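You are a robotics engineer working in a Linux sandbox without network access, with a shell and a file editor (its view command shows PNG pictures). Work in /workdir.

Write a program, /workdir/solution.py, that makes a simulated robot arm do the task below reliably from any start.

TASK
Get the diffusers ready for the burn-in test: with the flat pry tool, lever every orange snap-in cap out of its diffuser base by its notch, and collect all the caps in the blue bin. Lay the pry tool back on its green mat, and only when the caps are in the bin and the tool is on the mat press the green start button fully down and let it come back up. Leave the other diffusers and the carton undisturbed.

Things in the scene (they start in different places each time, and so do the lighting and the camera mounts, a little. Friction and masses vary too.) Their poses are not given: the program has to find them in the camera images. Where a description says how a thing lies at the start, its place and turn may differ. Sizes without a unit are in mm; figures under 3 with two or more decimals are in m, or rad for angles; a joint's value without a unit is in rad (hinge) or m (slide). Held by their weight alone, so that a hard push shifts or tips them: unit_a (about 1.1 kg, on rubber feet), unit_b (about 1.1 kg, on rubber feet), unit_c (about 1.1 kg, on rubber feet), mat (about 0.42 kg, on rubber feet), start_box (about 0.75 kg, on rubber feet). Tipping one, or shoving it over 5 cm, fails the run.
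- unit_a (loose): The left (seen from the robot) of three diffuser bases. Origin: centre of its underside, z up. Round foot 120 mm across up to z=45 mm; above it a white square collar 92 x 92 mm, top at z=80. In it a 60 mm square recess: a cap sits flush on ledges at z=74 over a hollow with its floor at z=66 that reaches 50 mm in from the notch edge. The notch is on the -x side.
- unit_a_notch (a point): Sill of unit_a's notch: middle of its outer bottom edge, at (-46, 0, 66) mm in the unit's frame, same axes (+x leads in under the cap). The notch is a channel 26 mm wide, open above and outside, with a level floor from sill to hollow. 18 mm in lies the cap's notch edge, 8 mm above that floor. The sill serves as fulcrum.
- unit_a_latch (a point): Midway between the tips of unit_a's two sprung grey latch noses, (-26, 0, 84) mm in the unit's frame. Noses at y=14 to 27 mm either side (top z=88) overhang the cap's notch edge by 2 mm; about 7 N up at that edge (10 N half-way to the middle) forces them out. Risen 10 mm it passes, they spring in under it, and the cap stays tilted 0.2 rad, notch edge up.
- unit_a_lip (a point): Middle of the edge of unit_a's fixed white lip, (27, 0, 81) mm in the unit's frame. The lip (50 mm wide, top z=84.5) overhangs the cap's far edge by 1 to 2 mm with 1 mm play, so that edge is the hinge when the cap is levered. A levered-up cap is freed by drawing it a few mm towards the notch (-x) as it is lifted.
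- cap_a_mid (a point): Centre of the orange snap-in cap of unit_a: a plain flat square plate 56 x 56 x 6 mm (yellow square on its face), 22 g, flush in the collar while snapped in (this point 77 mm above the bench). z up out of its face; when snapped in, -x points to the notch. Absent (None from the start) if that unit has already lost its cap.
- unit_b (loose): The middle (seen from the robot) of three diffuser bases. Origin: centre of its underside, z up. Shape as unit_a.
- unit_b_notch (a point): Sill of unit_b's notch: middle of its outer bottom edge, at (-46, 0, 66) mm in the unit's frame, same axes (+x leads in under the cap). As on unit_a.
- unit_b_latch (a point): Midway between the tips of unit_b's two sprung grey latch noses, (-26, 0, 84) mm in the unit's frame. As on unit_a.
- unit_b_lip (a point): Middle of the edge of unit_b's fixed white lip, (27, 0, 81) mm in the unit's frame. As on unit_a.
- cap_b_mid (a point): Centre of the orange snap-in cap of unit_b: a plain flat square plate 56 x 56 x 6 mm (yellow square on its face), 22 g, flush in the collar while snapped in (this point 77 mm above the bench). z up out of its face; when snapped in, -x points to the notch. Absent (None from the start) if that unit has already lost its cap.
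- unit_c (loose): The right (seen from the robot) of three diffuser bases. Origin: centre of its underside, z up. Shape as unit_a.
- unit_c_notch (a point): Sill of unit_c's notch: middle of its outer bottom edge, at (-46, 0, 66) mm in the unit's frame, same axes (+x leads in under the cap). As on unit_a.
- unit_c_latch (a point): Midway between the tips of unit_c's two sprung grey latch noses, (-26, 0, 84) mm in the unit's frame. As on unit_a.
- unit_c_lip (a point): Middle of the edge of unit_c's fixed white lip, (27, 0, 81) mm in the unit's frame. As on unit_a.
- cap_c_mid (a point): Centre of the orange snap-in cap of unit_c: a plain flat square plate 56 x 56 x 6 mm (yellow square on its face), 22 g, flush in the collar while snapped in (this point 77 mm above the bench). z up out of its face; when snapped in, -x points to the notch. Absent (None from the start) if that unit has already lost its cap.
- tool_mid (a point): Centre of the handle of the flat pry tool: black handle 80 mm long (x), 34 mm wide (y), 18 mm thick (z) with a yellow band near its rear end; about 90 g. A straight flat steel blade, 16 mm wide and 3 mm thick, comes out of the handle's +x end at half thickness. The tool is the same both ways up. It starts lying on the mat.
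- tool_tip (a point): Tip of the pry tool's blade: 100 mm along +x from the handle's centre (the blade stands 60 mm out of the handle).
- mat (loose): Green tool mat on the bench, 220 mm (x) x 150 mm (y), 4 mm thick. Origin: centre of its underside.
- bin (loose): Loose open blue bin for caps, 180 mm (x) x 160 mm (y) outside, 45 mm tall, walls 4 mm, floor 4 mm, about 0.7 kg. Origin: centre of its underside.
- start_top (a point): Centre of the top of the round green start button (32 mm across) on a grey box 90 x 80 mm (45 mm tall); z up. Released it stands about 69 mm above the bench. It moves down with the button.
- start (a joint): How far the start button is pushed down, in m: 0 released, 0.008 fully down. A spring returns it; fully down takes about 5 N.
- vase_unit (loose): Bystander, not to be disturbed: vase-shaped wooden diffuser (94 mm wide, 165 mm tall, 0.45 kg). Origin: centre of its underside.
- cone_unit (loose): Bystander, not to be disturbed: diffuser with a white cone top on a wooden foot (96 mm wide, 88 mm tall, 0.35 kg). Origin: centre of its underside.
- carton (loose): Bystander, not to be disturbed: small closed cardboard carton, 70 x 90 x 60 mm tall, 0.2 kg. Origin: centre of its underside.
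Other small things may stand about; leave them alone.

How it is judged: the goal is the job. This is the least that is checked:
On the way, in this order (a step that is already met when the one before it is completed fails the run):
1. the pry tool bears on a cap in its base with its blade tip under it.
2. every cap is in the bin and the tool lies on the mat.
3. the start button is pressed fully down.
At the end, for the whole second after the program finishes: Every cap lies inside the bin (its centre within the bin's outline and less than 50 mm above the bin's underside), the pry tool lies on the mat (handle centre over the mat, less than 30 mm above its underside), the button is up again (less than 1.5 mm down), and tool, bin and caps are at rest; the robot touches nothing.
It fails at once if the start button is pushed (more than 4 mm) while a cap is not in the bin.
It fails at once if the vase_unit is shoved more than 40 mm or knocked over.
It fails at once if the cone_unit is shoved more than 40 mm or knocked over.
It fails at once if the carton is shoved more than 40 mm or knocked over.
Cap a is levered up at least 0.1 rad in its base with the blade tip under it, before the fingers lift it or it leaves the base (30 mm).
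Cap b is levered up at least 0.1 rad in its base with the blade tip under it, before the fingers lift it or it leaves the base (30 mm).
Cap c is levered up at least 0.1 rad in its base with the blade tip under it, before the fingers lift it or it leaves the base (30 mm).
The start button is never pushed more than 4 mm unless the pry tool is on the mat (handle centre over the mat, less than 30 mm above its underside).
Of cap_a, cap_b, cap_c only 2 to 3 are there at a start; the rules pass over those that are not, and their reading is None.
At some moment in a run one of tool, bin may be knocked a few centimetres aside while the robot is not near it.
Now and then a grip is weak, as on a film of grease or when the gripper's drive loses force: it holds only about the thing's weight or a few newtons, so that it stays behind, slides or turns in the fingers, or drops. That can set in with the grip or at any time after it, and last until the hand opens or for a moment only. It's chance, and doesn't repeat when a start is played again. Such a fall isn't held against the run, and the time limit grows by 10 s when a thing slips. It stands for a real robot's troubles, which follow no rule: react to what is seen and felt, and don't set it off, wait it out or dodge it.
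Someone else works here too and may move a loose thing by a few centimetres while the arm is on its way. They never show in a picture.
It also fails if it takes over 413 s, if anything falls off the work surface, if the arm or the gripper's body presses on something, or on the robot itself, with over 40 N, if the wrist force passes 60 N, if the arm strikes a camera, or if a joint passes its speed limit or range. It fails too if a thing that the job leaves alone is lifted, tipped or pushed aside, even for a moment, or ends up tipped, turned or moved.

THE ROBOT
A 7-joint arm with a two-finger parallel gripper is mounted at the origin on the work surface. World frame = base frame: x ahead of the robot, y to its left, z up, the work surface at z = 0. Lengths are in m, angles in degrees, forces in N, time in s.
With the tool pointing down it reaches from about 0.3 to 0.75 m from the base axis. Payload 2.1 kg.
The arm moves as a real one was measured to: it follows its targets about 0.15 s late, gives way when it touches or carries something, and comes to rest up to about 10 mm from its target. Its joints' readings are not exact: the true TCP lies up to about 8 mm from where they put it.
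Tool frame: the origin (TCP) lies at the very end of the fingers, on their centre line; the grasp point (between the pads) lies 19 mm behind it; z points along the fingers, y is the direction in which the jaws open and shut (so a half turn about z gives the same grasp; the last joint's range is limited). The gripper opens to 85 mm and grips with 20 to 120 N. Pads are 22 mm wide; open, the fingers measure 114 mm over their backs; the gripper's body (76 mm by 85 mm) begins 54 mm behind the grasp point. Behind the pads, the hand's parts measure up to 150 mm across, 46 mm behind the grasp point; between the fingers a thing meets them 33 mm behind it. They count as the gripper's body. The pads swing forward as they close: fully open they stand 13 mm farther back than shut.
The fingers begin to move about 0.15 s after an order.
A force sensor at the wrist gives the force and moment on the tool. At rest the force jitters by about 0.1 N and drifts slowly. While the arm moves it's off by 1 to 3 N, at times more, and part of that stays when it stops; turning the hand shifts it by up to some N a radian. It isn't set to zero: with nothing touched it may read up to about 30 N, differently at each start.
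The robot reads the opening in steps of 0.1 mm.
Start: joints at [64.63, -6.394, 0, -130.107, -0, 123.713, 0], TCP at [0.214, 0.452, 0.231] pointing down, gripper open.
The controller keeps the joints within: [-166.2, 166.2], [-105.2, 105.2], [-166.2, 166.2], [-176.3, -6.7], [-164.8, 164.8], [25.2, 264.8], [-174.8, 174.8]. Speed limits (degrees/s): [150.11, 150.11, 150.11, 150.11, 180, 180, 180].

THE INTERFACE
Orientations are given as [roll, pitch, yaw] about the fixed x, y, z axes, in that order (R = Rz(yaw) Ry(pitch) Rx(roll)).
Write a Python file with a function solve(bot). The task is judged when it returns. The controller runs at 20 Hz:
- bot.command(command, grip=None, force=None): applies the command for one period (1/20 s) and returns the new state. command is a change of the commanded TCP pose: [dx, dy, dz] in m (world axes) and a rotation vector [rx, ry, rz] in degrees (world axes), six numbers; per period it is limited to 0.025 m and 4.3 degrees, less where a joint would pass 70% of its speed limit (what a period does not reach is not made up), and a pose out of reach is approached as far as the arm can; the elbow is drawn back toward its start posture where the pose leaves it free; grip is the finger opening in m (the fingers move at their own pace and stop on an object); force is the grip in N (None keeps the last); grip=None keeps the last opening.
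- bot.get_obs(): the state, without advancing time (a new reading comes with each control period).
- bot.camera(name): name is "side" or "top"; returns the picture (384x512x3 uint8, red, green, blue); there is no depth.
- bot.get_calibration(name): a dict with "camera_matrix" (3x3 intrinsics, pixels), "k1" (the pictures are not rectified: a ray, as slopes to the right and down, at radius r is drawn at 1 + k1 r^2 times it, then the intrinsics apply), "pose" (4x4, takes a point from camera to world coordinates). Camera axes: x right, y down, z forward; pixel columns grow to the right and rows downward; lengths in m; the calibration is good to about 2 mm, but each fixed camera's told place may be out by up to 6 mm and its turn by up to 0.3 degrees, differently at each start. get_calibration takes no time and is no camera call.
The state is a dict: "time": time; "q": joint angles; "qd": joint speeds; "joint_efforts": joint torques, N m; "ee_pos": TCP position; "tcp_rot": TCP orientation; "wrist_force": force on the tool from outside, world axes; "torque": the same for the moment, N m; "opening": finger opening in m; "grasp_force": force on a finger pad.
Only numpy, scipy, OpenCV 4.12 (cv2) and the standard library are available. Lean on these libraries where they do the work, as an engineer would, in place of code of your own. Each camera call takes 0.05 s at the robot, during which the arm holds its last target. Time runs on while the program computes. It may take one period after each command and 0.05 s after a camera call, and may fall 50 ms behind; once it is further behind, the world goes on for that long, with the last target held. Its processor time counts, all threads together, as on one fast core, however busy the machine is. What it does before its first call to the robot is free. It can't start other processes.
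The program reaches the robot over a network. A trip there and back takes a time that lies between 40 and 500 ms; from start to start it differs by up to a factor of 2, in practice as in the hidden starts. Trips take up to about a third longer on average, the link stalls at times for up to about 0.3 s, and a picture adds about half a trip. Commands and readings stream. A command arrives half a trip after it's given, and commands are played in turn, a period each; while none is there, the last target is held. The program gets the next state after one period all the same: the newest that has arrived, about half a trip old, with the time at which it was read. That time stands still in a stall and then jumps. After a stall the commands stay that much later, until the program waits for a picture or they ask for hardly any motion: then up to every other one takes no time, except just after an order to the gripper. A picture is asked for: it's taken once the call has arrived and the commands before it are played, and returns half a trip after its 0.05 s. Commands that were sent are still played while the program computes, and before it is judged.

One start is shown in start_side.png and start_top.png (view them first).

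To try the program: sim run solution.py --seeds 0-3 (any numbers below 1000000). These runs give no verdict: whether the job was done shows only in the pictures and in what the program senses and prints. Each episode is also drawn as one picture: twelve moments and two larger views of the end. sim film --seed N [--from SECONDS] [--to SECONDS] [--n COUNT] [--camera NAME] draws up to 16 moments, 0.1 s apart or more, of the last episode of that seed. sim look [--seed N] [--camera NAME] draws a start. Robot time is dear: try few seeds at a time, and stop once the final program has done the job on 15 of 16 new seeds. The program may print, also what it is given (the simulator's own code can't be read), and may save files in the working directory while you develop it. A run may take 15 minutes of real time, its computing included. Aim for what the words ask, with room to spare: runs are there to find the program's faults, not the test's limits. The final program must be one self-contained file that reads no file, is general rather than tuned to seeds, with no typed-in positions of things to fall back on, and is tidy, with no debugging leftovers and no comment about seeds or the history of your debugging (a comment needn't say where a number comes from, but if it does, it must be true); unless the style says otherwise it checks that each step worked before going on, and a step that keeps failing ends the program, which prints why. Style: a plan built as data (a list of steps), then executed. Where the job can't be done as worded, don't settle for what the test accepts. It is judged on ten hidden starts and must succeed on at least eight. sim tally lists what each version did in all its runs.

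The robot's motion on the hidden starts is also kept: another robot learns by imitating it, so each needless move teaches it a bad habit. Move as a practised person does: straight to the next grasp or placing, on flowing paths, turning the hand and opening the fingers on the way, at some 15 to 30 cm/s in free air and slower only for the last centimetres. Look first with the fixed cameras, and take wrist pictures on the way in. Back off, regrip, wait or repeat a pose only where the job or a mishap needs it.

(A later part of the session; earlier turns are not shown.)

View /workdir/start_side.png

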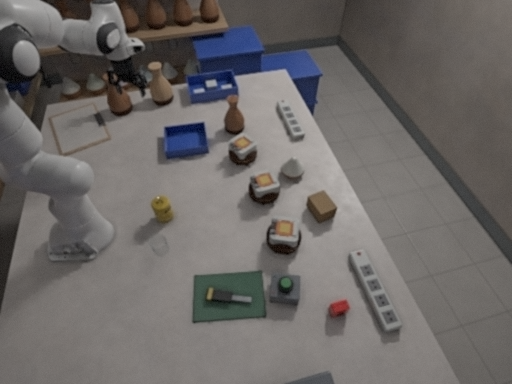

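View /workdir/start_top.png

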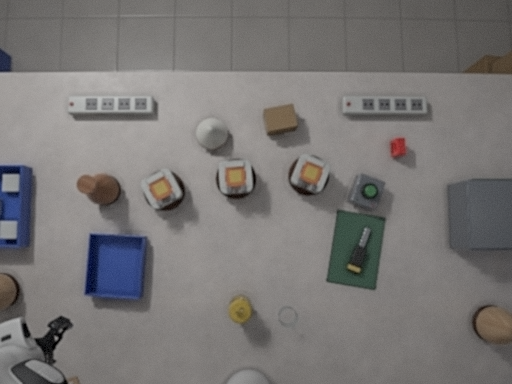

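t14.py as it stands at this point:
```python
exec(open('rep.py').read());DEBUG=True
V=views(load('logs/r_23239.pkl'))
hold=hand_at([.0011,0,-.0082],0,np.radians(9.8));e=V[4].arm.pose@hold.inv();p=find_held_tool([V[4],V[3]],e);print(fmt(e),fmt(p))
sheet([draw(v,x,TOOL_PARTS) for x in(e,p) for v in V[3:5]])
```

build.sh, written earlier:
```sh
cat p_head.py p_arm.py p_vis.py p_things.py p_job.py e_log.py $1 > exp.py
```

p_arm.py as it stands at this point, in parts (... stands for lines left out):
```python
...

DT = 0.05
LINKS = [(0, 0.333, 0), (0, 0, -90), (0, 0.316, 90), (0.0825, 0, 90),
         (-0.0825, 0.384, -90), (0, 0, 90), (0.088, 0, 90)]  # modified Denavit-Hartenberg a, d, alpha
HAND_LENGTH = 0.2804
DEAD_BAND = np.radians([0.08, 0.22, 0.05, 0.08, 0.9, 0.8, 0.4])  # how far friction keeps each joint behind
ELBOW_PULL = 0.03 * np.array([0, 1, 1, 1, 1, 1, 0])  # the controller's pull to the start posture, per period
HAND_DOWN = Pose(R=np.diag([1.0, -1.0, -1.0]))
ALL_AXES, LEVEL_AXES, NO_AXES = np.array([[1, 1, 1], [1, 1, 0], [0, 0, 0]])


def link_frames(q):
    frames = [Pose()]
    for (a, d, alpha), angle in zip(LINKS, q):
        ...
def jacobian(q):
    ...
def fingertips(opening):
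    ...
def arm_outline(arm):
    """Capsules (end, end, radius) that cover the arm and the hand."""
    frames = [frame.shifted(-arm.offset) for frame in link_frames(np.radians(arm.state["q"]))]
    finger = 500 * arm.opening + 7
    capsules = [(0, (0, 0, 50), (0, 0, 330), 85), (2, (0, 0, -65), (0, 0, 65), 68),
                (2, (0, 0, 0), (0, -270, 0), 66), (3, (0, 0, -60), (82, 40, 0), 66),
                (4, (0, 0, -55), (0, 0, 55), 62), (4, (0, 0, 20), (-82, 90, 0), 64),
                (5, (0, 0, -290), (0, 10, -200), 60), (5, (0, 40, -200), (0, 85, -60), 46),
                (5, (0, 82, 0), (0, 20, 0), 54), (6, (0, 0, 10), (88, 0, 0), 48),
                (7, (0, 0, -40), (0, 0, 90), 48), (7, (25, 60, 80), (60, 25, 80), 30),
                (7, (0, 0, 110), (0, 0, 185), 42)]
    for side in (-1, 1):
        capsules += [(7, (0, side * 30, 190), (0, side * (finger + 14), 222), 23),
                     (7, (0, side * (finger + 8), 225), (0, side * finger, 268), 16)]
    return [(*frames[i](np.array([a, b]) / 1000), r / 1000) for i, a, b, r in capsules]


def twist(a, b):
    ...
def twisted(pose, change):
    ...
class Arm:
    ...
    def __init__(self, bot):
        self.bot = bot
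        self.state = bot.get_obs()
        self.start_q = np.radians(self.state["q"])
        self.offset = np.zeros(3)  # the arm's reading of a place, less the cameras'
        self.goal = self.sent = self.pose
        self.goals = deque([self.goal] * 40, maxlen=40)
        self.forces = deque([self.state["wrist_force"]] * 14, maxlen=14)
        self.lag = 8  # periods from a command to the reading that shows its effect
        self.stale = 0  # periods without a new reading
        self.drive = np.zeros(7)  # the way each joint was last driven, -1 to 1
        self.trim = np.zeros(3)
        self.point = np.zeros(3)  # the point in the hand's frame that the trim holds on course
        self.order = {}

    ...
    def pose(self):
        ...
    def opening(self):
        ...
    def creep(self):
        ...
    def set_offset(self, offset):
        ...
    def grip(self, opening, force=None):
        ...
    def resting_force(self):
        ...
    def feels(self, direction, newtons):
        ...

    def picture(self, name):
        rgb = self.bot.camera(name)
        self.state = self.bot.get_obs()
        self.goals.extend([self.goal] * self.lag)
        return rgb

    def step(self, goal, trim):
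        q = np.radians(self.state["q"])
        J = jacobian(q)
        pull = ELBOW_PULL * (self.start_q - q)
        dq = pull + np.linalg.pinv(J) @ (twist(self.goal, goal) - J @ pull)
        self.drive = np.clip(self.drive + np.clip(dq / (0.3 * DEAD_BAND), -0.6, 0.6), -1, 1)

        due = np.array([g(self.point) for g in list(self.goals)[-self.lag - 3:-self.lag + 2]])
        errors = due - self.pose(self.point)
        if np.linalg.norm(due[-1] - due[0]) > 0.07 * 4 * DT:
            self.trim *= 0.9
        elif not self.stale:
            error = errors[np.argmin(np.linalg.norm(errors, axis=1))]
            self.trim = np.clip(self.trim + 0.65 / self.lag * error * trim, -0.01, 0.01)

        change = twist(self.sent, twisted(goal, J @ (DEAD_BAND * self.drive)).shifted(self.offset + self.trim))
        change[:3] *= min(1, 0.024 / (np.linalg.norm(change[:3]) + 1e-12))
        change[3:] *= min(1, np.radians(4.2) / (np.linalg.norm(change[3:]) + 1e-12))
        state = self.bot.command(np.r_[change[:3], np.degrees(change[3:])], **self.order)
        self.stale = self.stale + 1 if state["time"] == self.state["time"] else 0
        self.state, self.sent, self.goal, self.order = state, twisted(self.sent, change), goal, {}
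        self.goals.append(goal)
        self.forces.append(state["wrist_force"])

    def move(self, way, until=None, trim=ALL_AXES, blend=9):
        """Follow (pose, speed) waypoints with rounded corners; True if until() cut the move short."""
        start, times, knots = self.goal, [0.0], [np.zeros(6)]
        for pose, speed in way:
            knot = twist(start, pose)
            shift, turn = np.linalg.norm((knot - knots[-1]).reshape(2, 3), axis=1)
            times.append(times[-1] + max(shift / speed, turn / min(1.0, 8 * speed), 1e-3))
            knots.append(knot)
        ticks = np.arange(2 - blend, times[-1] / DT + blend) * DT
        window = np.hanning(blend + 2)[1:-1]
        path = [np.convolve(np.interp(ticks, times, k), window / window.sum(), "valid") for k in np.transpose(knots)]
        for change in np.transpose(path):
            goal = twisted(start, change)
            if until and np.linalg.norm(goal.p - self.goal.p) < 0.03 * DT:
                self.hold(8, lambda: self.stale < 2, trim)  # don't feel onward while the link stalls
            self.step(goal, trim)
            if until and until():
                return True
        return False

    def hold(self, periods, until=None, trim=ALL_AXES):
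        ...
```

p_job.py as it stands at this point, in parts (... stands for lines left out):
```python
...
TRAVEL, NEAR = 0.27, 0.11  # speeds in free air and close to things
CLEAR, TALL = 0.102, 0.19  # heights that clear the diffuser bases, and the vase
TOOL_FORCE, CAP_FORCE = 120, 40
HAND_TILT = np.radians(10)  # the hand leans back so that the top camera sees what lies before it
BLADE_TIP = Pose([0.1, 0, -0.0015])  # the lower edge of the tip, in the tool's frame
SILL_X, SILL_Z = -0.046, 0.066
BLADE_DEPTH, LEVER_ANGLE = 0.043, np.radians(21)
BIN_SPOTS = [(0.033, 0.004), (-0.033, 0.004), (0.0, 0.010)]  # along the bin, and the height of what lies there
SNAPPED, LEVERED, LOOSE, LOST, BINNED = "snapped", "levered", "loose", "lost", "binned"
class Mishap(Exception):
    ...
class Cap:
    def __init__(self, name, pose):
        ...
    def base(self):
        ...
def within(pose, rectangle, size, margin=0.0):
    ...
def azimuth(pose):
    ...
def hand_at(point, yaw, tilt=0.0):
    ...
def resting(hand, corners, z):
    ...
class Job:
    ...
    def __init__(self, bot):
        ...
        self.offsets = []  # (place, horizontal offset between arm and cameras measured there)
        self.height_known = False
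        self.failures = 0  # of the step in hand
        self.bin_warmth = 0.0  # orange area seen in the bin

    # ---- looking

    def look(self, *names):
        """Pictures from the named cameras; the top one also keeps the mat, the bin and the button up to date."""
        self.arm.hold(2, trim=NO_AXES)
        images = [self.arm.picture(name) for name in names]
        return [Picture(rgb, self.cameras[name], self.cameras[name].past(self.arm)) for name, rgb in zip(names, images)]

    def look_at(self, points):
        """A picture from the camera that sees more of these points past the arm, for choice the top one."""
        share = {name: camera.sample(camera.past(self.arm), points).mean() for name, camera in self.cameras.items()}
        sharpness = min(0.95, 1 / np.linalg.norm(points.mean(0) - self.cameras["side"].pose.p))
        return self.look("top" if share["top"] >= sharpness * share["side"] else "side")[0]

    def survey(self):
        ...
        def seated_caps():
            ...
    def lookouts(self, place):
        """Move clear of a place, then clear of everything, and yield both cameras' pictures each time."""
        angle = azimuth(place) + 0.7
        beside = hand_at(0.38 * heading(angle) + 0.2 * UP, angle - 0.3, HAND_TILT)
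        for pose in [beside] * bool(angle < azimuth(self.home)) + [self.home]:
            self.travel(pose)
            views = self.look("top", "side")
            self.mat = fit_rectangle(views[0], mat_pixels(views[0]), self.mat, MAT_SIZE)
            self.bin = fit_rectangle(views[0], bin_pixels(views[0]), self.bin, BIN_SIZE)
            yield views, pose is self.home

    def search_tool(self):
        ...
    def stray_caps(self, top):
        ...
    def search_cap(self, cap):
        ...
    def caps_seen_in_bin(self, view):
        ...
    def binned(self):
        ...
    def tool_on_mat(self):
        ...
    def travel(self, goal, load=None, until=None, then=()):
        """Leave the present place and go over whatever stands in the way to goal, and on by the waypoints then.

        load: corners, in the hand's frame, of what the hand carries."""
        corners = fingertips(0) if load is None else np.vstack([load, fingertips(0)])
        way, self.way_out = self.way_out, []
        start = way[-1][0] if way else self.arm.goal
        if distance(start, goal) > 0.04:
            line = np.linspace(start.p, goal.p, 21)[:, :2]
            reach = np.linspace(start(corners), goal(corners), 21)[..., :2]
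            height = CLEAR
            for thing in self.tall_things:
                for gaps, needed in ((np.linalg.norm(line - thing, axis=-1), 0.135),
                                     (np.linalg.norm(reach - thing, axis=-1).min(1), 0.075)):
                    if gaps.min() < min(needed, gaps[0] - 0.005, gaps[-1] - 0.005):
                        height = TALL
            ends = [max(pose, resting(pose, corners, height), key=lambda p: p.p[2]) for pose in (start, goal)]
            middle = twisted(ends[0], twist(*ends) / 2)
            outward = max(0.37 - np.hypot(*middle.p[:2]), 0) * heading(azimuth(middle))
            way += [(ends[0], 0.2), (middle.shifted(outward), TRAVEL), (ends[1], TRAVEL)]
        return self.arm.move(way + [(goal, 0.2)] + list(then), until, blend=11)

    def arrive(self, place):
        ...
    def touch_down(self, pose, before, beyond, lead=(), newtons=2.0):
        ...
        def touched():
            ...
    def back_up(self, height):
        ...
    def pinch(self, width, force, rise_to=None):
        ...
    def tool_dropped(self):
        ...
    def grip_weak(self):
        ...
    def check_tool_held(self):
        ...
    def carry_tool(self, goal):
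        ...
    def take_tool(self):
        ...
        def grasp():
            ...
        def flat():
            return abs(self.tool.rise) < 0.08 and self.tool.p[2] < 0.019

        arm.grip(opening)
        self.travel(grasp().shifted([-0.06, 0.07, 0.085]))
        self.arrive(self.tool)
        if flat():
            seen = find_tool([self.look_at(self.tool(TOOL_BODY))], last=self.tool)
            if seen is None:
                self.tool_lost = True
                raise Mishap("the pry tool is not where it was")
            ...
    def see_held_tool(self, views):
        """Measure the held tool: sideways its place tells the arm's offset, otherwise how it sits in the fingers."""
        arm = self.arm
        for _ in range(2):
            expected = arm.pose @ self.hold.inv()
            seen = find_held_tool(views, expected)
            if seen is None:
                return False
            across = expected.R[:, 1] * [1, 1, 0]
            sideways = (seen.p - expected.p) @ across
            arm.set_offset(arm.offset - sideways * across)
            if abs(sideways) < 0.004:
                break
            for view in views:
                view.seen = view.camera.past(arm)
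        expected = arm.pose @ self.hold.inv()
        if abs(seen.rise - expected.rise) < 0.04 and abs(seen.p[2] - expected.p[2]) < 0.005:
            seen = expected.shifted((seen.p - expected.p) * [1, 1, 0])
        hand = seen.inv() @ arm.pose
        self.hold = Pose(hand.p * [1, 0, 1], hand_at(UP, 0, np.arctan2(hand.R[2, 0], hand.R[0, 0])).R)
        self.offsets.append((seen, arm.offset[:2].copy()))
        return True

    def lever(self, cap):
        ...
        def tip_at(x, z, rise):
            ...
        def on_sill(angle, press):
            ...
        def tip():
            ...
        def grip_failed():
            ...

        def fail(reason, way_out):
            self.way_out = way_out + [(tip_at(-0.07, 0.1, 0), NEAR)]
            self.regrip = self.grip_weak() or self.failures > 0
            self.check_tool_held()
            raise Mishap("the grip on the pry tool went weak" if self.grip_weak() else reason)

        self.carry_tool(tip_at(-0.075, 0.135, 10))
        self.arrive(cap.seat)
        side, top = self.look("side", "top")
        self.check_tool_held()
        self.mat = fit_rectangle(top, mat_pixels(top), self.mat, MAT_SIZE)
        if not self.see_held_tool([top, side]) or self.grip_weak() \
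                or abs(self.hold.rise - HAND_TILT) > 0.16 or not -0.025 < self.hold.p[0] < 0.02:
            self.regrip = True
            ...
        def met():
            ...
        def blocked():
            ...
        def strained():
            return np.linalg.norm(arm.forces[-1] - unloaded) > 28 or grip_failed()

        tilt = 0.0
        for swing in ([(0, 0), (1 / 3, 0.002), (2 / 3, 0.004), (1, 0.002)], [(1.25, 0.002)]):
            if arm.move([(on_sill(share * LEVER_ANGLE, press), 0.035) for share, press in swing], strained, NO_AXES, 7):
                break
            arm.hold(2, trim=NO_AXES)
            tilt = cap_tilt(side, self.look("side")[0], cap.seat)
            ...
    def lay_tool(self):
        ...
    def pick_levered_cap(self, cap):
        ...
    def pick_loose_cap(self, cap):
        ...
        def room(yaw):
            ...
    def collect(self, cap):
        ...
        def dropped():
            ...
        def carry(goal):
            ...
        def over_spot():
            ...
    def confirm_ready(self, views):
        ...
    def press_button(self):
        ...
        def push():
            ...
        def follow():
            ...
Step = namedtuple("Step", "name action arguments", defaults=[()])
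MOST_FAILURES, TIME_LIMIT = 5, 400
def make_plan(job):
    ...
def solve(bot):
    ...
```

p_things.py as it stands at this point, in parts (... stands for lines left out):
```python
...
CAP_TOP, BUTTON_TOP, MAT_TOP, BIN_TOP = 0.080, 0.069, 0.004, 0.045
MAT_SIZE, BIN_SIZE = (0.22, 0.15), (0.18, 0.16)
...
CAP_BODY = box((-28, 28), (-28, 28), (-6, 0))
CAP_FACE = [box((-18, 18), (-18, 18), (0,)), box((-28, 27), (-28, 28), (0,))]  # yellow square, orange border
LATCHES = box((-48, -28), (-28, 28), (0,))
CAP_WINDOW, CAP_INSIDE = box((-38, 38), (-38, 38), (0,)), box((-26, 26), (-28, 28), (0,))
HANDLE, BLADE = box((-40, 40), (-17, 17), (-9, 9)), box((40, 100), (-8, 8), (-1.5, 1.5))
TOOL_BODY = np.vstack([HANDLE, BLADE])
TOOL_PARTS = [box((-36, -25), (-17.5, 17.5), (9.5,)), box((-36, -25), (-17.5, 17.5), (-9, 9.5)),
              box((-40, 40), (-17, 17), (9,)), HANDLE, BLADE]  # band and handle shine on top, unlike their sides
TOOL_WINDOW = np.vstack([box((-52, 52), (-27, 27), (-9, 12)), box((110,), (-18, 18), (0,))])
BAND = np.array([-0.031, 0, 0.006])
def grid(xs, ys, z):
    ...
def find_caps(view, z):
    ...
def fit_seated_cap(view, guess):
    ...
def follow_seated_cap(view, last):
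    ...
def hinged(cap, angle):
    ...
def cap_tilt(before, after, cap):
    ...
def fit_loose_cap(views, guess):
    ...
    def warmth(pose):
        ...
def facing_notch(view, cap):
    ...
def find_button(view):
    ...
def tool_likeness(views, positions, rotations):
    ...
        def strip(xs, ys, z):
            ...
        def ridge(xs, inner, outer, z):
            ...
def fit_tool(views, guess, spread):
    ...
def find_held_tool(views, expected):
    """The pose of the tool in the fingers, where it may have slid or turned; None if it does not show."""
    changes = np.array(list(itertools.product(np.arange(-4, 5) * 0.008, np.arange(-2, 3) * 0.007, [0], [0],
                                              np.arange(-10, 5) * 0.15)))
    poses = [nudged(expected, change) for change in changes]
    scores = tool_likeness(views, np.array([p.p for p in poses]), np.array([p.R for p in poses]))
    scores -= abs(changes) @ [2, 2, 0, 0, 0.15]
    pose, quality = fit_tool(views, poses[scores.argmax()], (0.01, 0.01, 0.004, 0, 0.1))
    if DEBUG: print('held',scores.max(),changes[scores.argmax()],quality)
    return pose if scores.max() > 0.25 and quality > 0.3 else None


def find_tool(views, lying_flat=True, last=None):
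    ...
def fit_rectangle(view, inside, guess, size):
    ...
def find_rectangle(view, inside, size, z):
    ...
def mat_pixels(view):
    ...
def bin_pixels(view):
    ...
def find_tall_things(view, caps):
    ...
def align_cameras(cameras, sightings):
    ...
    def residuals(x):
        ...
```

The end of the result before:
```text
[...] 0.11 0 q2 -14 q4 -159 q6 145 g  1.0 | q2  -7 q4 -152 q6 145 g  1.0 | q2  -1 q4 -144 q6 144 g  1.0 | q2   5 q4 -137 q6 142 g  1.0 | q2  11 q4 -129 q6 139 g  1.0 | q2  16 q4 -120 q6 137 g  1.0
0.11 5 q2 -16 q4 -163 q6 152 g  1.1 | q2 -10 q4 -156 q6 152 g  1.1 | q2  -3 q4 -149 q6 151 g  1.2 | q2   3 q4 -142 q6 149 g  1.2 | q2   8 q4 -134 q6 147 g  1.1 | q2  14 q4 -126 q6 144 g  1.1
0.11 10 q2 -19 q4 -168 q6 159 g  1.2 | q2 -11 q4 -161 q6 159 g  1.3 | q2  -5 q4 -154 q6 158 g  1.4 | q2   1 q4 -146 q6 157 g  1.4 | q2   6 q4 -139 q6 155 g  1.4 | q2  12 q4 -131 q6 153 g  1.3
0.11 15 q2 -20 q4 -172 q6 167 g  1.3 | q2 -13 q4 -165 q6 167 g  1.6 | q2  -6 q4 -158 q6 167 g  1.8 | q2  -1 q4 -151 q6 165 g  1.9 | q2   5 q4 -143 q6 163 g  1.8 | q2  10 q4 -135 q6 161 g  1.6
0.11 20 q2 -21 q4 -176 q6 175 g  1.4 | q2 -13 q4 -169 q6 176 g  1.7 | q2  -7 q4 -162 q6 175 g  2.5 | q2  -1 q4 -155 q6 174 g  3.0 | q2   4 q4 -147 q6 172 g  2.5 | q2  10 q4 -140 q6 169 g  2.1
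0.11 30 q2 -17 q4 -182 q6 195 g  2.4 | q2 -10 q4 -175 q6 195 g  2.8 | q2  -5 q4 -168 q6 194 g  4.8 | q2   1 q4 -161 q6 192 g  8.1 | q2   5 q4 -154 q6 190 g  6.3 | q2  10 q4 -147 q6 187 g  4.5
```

```bash
cd /workdir; python3 - <<'E'
s=open('p_arm.py').read()
s=s.replace("HAND_DOWN =","JOINT_STEP = 0.48 * DT * np.radians([150, 150, 150, 150, 180, 180, 180])  # well below the controller's cap\nHAND_DOWN =",1)
s=s.replace('''        self.start_q = np.radians(self.state["q"])
''','''        self.start_q = self.q = np.radians(self.state["q"])  # q: where the joints are being sent
        self.inverse = np.linalg.pinv(jacobian(self.q))
''')
s=s.replace('''        self.goals.extend([self.goal] * self.lag)
''','''        self.goals.extend([self.goal] * self.lag)
        self.q = np.radians(self.state["q"])
''')
s=s.replace('''    def step(self, goal, trim):
        q = np.radians(self.state["q"])
        J = jacobian(q)
        pull = ELBOW_PULL * (self.start_q - q)
        dq = pull + np.linalg.pinv(J) @ (twist(self.goal, goal) - J @ pull)
''','''    def catch_up(self):
        """At rest in free air: make up for any part of the commands that the controller could not follow."""
        error = twist(self.goal, self.pose)
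        if np.linalg.norm(error[:3]) > 0.008 or np.linalg.norm(error[3:]) > 0.035:
            if DEBUG: print("CATCH UP", error)
            self.goal = twisted(self.goal, error)
            self.sent = twisted(self.sent, error)
            self.goals.extend([self.goal] * len(self.goals))

    def step(self, goal, trim):
        J = jacobian(self.q)
        self.inverse = np.linalg.pinv(J)
        pull = ELBOW_PULL * (self.start_q - self.q)
        dq = pull + self.inverse @ (twist(self.goal, goal) - J @ pull)
        self.q = self.q + dq
''')
a=s.index("        for change in np.transpose(path):");b=s.index("            if until and np.linalg.norm(goal.p")
s=s[:a]+'''        path = np.column_stack([np.zeros(6), path])
        tick, pace, last = 0.0, 1.0, path.shape[1] - 1

        def at(t):
            return twisted(start, np.array([np.interp(t, np.arange(last + 1), k) for k in path]))

        while tick < last:
            joint_steps = abs(self.inverse @ twist(self.goal, at(tick + 1)))
            pace = np.clip(1 / (joint_steps / JOINT_STEP + 1e-9).max(), 0.1, min(1, pace + 0.1))
            tick += pace
            goal = at(tick)
'''+s[b:]
s=s.replace('''(0, side * (finger + 14), 222), 23),
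                     (7, (0, side * (finger + 8), 225)''','''(0, side * (0.2 * finger + 43), 215), 23),
                     (7, (0, side * (0.2 * finger + 38), 225)''')
open('p_arm.py','w').write(s)
s=open('p_job.py').read()
s=s.replace('''        """Pictures from the named cameras; the top one also keeps the mat, the bin and the button up to date."""
        self.arm.hold(2, trim=NO_AXES)
        images = [self.arm.picture(name) for name in names]
''','''        """Pictures from the named cameras, once the arm has come to rest."""
        self.arm.hold(2, trim=NO_AXES)
        images = [self.arm.picture(name) for name in names]
        if not in_contact:
            self.arm.catch_up()
''').replace("def look(self, *names):","def look(self, *names, in_contact=False):").replace('cap_tilt(side, self.look("side")[0], cap.seat)','cap_tilt(side, self.look("side", in_contact=True)[0], cap.seat)')
s=s.replace("max(0.37 - np.hypot","max(0.39 - np.hypot").replace("hand_at(0.38 * heading(angle) + 0.2 * UP, angle - 0.3, HAND_TILT)","hand_at(0.39 * heading(angle) + 0.2 * UP, angle - 0.3)")
s=s.replace('''        self.carry_tool(tip_at(-0.075, 0.135, 10))
''','''        # Left of the top camera the wrist would hide the handle: lean back more there, as far as the elbow allows.
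        lean = min(np.interp(cap.seat.p[1], [0, 0.18], [3, 10]), np.interp(np.hypot(*cap.seat.p[:2]), [0.52, 0.58], [0, 10]))
        self.carry_tool(tip_at(-0.064, 0.116 + 0.002 * lean, lean))
''')
s=s.replace('''            if seen is None:
                return False
''','''            if seen is None or abs(wrap(seen.yaw - expected.yaw)) > 0.08:
                return False
''')
s=s.replace("        sharpness = min(0.95, 1 /","        sharpness = min(0.9, 1 /")
open('p_job.py','w').write(s)
s=open('p_things.py').read()
s=s.replace("(0.01, 0.01, 0.004, 0, 0.1))","(0.01, 0.01, 0.004, 0.04, 0.1))").replace("changes[scores.argmax()],quality)","changes[scores.argmax()],quality,fmt(expected.inv()@pose))")
open('p_things.py','w').write(s)
E
python3 t14.py; sh build.sh; sim run exp.py --seeds 1
```

```text
held 0.8438744 [-0.008  0.     0.     0.     0.15 ] 0.929070250445901 (0.5 -1.2 -4.7 | 10.0 7.7)
(428.4 -141.5 116.8 | -29.4 9.1) (428.9 -143.2 112.2 | -19.1 16.6)
seed 1: ran (85.01 s, 1.02 s of it while the program computed)
  peaks (forces smoothed over 0.04 s; joint_speed as a share of its limit): {'wrist_N': 33.66, 'joint_speed': 0.5}; upsets: ['bin knocked at 40.0 s']
  printed:
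    -- 0.0 survey 0
    tool 1.3006637 0.8990589998828237
    tool 1.2801782 0.8457924867892163
    tool 1.3017235 0.9004933029947353
    lag 9 ['(676.5 50.4 80.0 | -7.7 0.0)', '(576.2 -230.1 80.0 | -30.5 0.0)'] tool (409.6 -422.0 14.0 | 9.1 0.0) btn (609.2 -362.4 69.0 | 0.0 0.0) mat (422.3 -394.8 4.0 | 11.0 0.0) bin (380.7 338.5 45.0 | 0.6 0.0) [[0.82, 0.08], [0.6, 0.41], [0.31, 0.72], [0.25, 0.02], [0.2, -0.73]]
    -- 0.8 take_tool 2
    tool 1.3140755 0.9051974712089657
      hold (0.9 0.0 -7.4 | 0.0 9.8) off [0.     0.     4.7173]
    -- 8.5 lever 143
    held 0.8201826 [0. 0. 0. 0. 0.] 0.8969536335002412 (-1.8 -2.5 -3.0 | 1.8 3.8)
      hold (2.4 -0.0 -4.6 | 0.0 6.0) off [1.2102 2.1385 4.7173]
      tip [-39.7931   1.1639  70.017 ]
      tilt 0.09889184228898995
      tilt 0.40707205308000766
    -- 19.0 lever 317
    held 0.51412237 [-0.008  0.007  0.     0.     0.   ] 0.6816070331555368 (2.7 9.0 2.8 | -4.2 -5.0)
    held 0.5516103 [0.   0.   0.   0.   0.15] 0.6743651848098688 (3.5 -0.0 3.5 | -4.6 -5.8)
      hold (2.4 -0.0 -4.6 | 0.0 6.0) off [ 0.0489 -6.7758  4.7173]
    22.7 s: could not lever cap 1: the pry tool is not held well
    -- 22.7 lay_tool 375
    -- 27.7 take_tool 471
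    tool 1.2276268 0.836923909007377
      hold (0.6 0.0 -3.8 | 0.0 9.7) off [1.2102 2.1385 4.7173]
    -- 32.6 lever 559
    held 0.49995735 [-0.008  0.     0.     0.     0.   ] 0.762960006503599 (-4.5 8.4 0.7 | -3.0 -4.7)
    held 0.5488891 [-0.008  0.     0.     0.     0.   ] 0.6502495149779108 (-4.6 -1.3 0.8 | -2.5 -3.9)
      hold (5.5 0.0 -4.2 | 0.0 13.6) off [ 0.3738 -4.8375  4.7173]
      tip [-37.9269  -0.1434  69.399 ]
      tilt 0.3085816632321978
    -- 42.7 lay_tool 732
    -- 48.5 collect 848
    59.1 s: could not put cap 2 in the bin: cap 2 met something above the floor of the bin
    -- 59.1 search_cap 1044
      cap binned (371.5 359.5 12.2 | 0.6 0.0)
    -- 62.4 collect 1093
    -- 73.3 press_button 1293
    tool 1.3152676 0.8409692684208281
    button 0.07020207519136963 0.06229259807851178 [[0.0625, 9.6553], [0.0625, 10.7722], [0.0625, 11.2428], [0.0624, 12.2348], [0.0624, 12.7608], [0.0623, 13.784], [0.0623, 14.2427], [0.0623, 14.815], [0.0624, 15.1542], [0.0624, 15.0616], [0.0624, 14.5636], [0.0626, 10.6014], [0.0626, 10.5854], [0.0626, 11.042], [0.0626, 10.1983], [0.0627, 7.7458], [0.0628, 6.7316], [0.0629, 4.8554], [0.063, 4.7445], [0.0633, 4.3729], [0.064, 3.9618], [0.0651, 3.6669], [0.0665, 3.2681], [0.0682, 2.3427], [0.0702, 1.2338], [0.073, -0.441], [0.0754, -1.2907], [0.0788, -0.6848], [0.0831, -0.8507], [0.0893, -0.7681], [0.0954, -0.236], [0.1006, -0.4002], [0.107, 0.3629], [0.107, 0.3629], [0.114, 0.5527], [0.1192, 0.161], [0.1235, 0.276], [0.1261, 0.5082], [0.1284, 0.1949], [0.129, 0.0475]]
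    Done after 83.5 s.
    logs/r_23239.pkl
seed 1 drawn, picture: /workdir/pics/film_6_1.png
1 run
```

View /workdir/pics/film_6_1.png

```bash
cd /workdir; python3 plot.py logs/r_23239.pkl 0 850; cp v.png v3.png; python3 plot.py logs/r_23239.pkl 850 1500; cp logs/r_23239.pkl logs/s1a.pkl; cat > t14.py <<'E'
exec(open('rep.py').read());DEBUG=True
V=views(load(sys.argv[1]));T=[]
for k in range(len(V)-1):
  if V[k].tag.startswith('lever') and V[k].name=='side' and V[k+1].name=='top' and V[k].tag==V[k+1].tag:
    hold=hand_at([.001,0,-.0065],0,np.radians(9.8));e=V[k+1].arm.pose@hold.inv();p=find_held_tool([V[k+1],V[k]],e)
    T+=[draw(v,x,TOOL_PARTS) for x in(e,p or e) for v in V[k:k+2]]
sheet(T)
E
python3 t14.py logs/s1a.pkl
```

View /workdir/v3.png

View /workdir/v.png

View /workdir/v2.png

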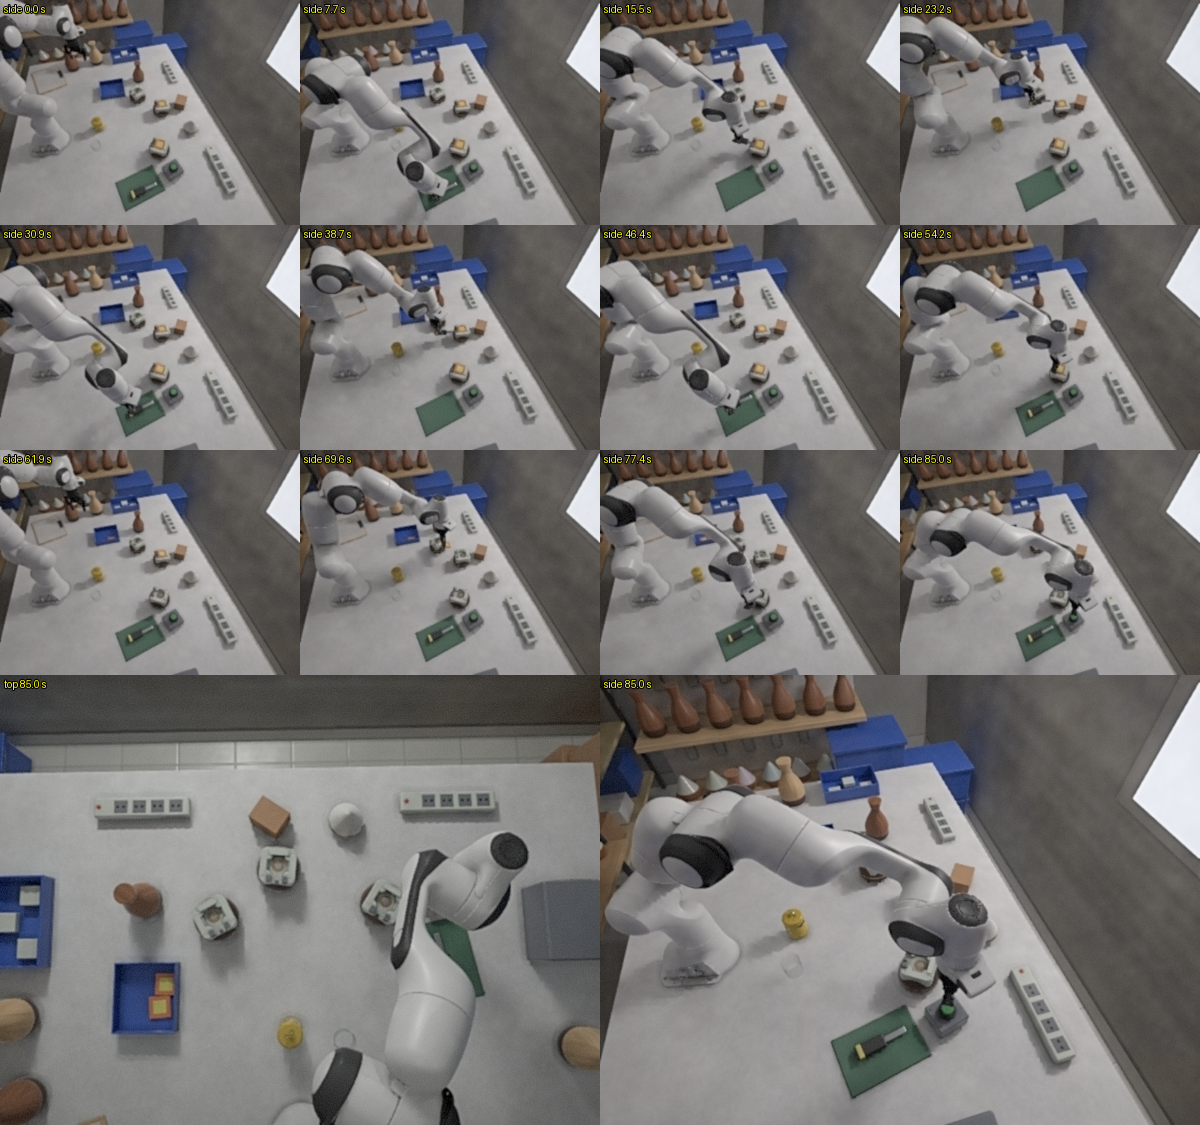

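```text
[(0, 'survey'), (2, 'take_tool'), (143, 'lever'), (317, 'lever'), (375, 'lay_tool'), (471, 'take_tool'), (559, 'lever'), (732, 'lay_tool'), (848, 'collect'), (1044, 'search_cap'), (1093, 'collect'), (1293, 'press_button')]
[(0, 'survey'), (2, 'take_tool'), (143, 'lever'), (317, 'lever'), (375, 'lay_tool'), (471, 'take_tool'), (559, 'lever'), (732, 'lay_tool'), (848, 'collect'), (1044, 'search_cap'), (1093, 'collect'), (1293, 'press_button')]
held 0.8174348 [0. 0. 0. 0. 0.] 0.8972222900897499 (-1.7 -2.4 -2.2 | 1.9 3.9)
held 0.53661424 [-0.008  0.007  0.     0.     0.   ] 0.7153556263193106 (0.6 7.9 1.9 | -3.6 -1.7)
held 0.49243274 [-0.008  0.     0.     0.     0.   ] 0.7301376943253051 (-4.2 6.8 -0.5 | -2.3 -5.1)
```

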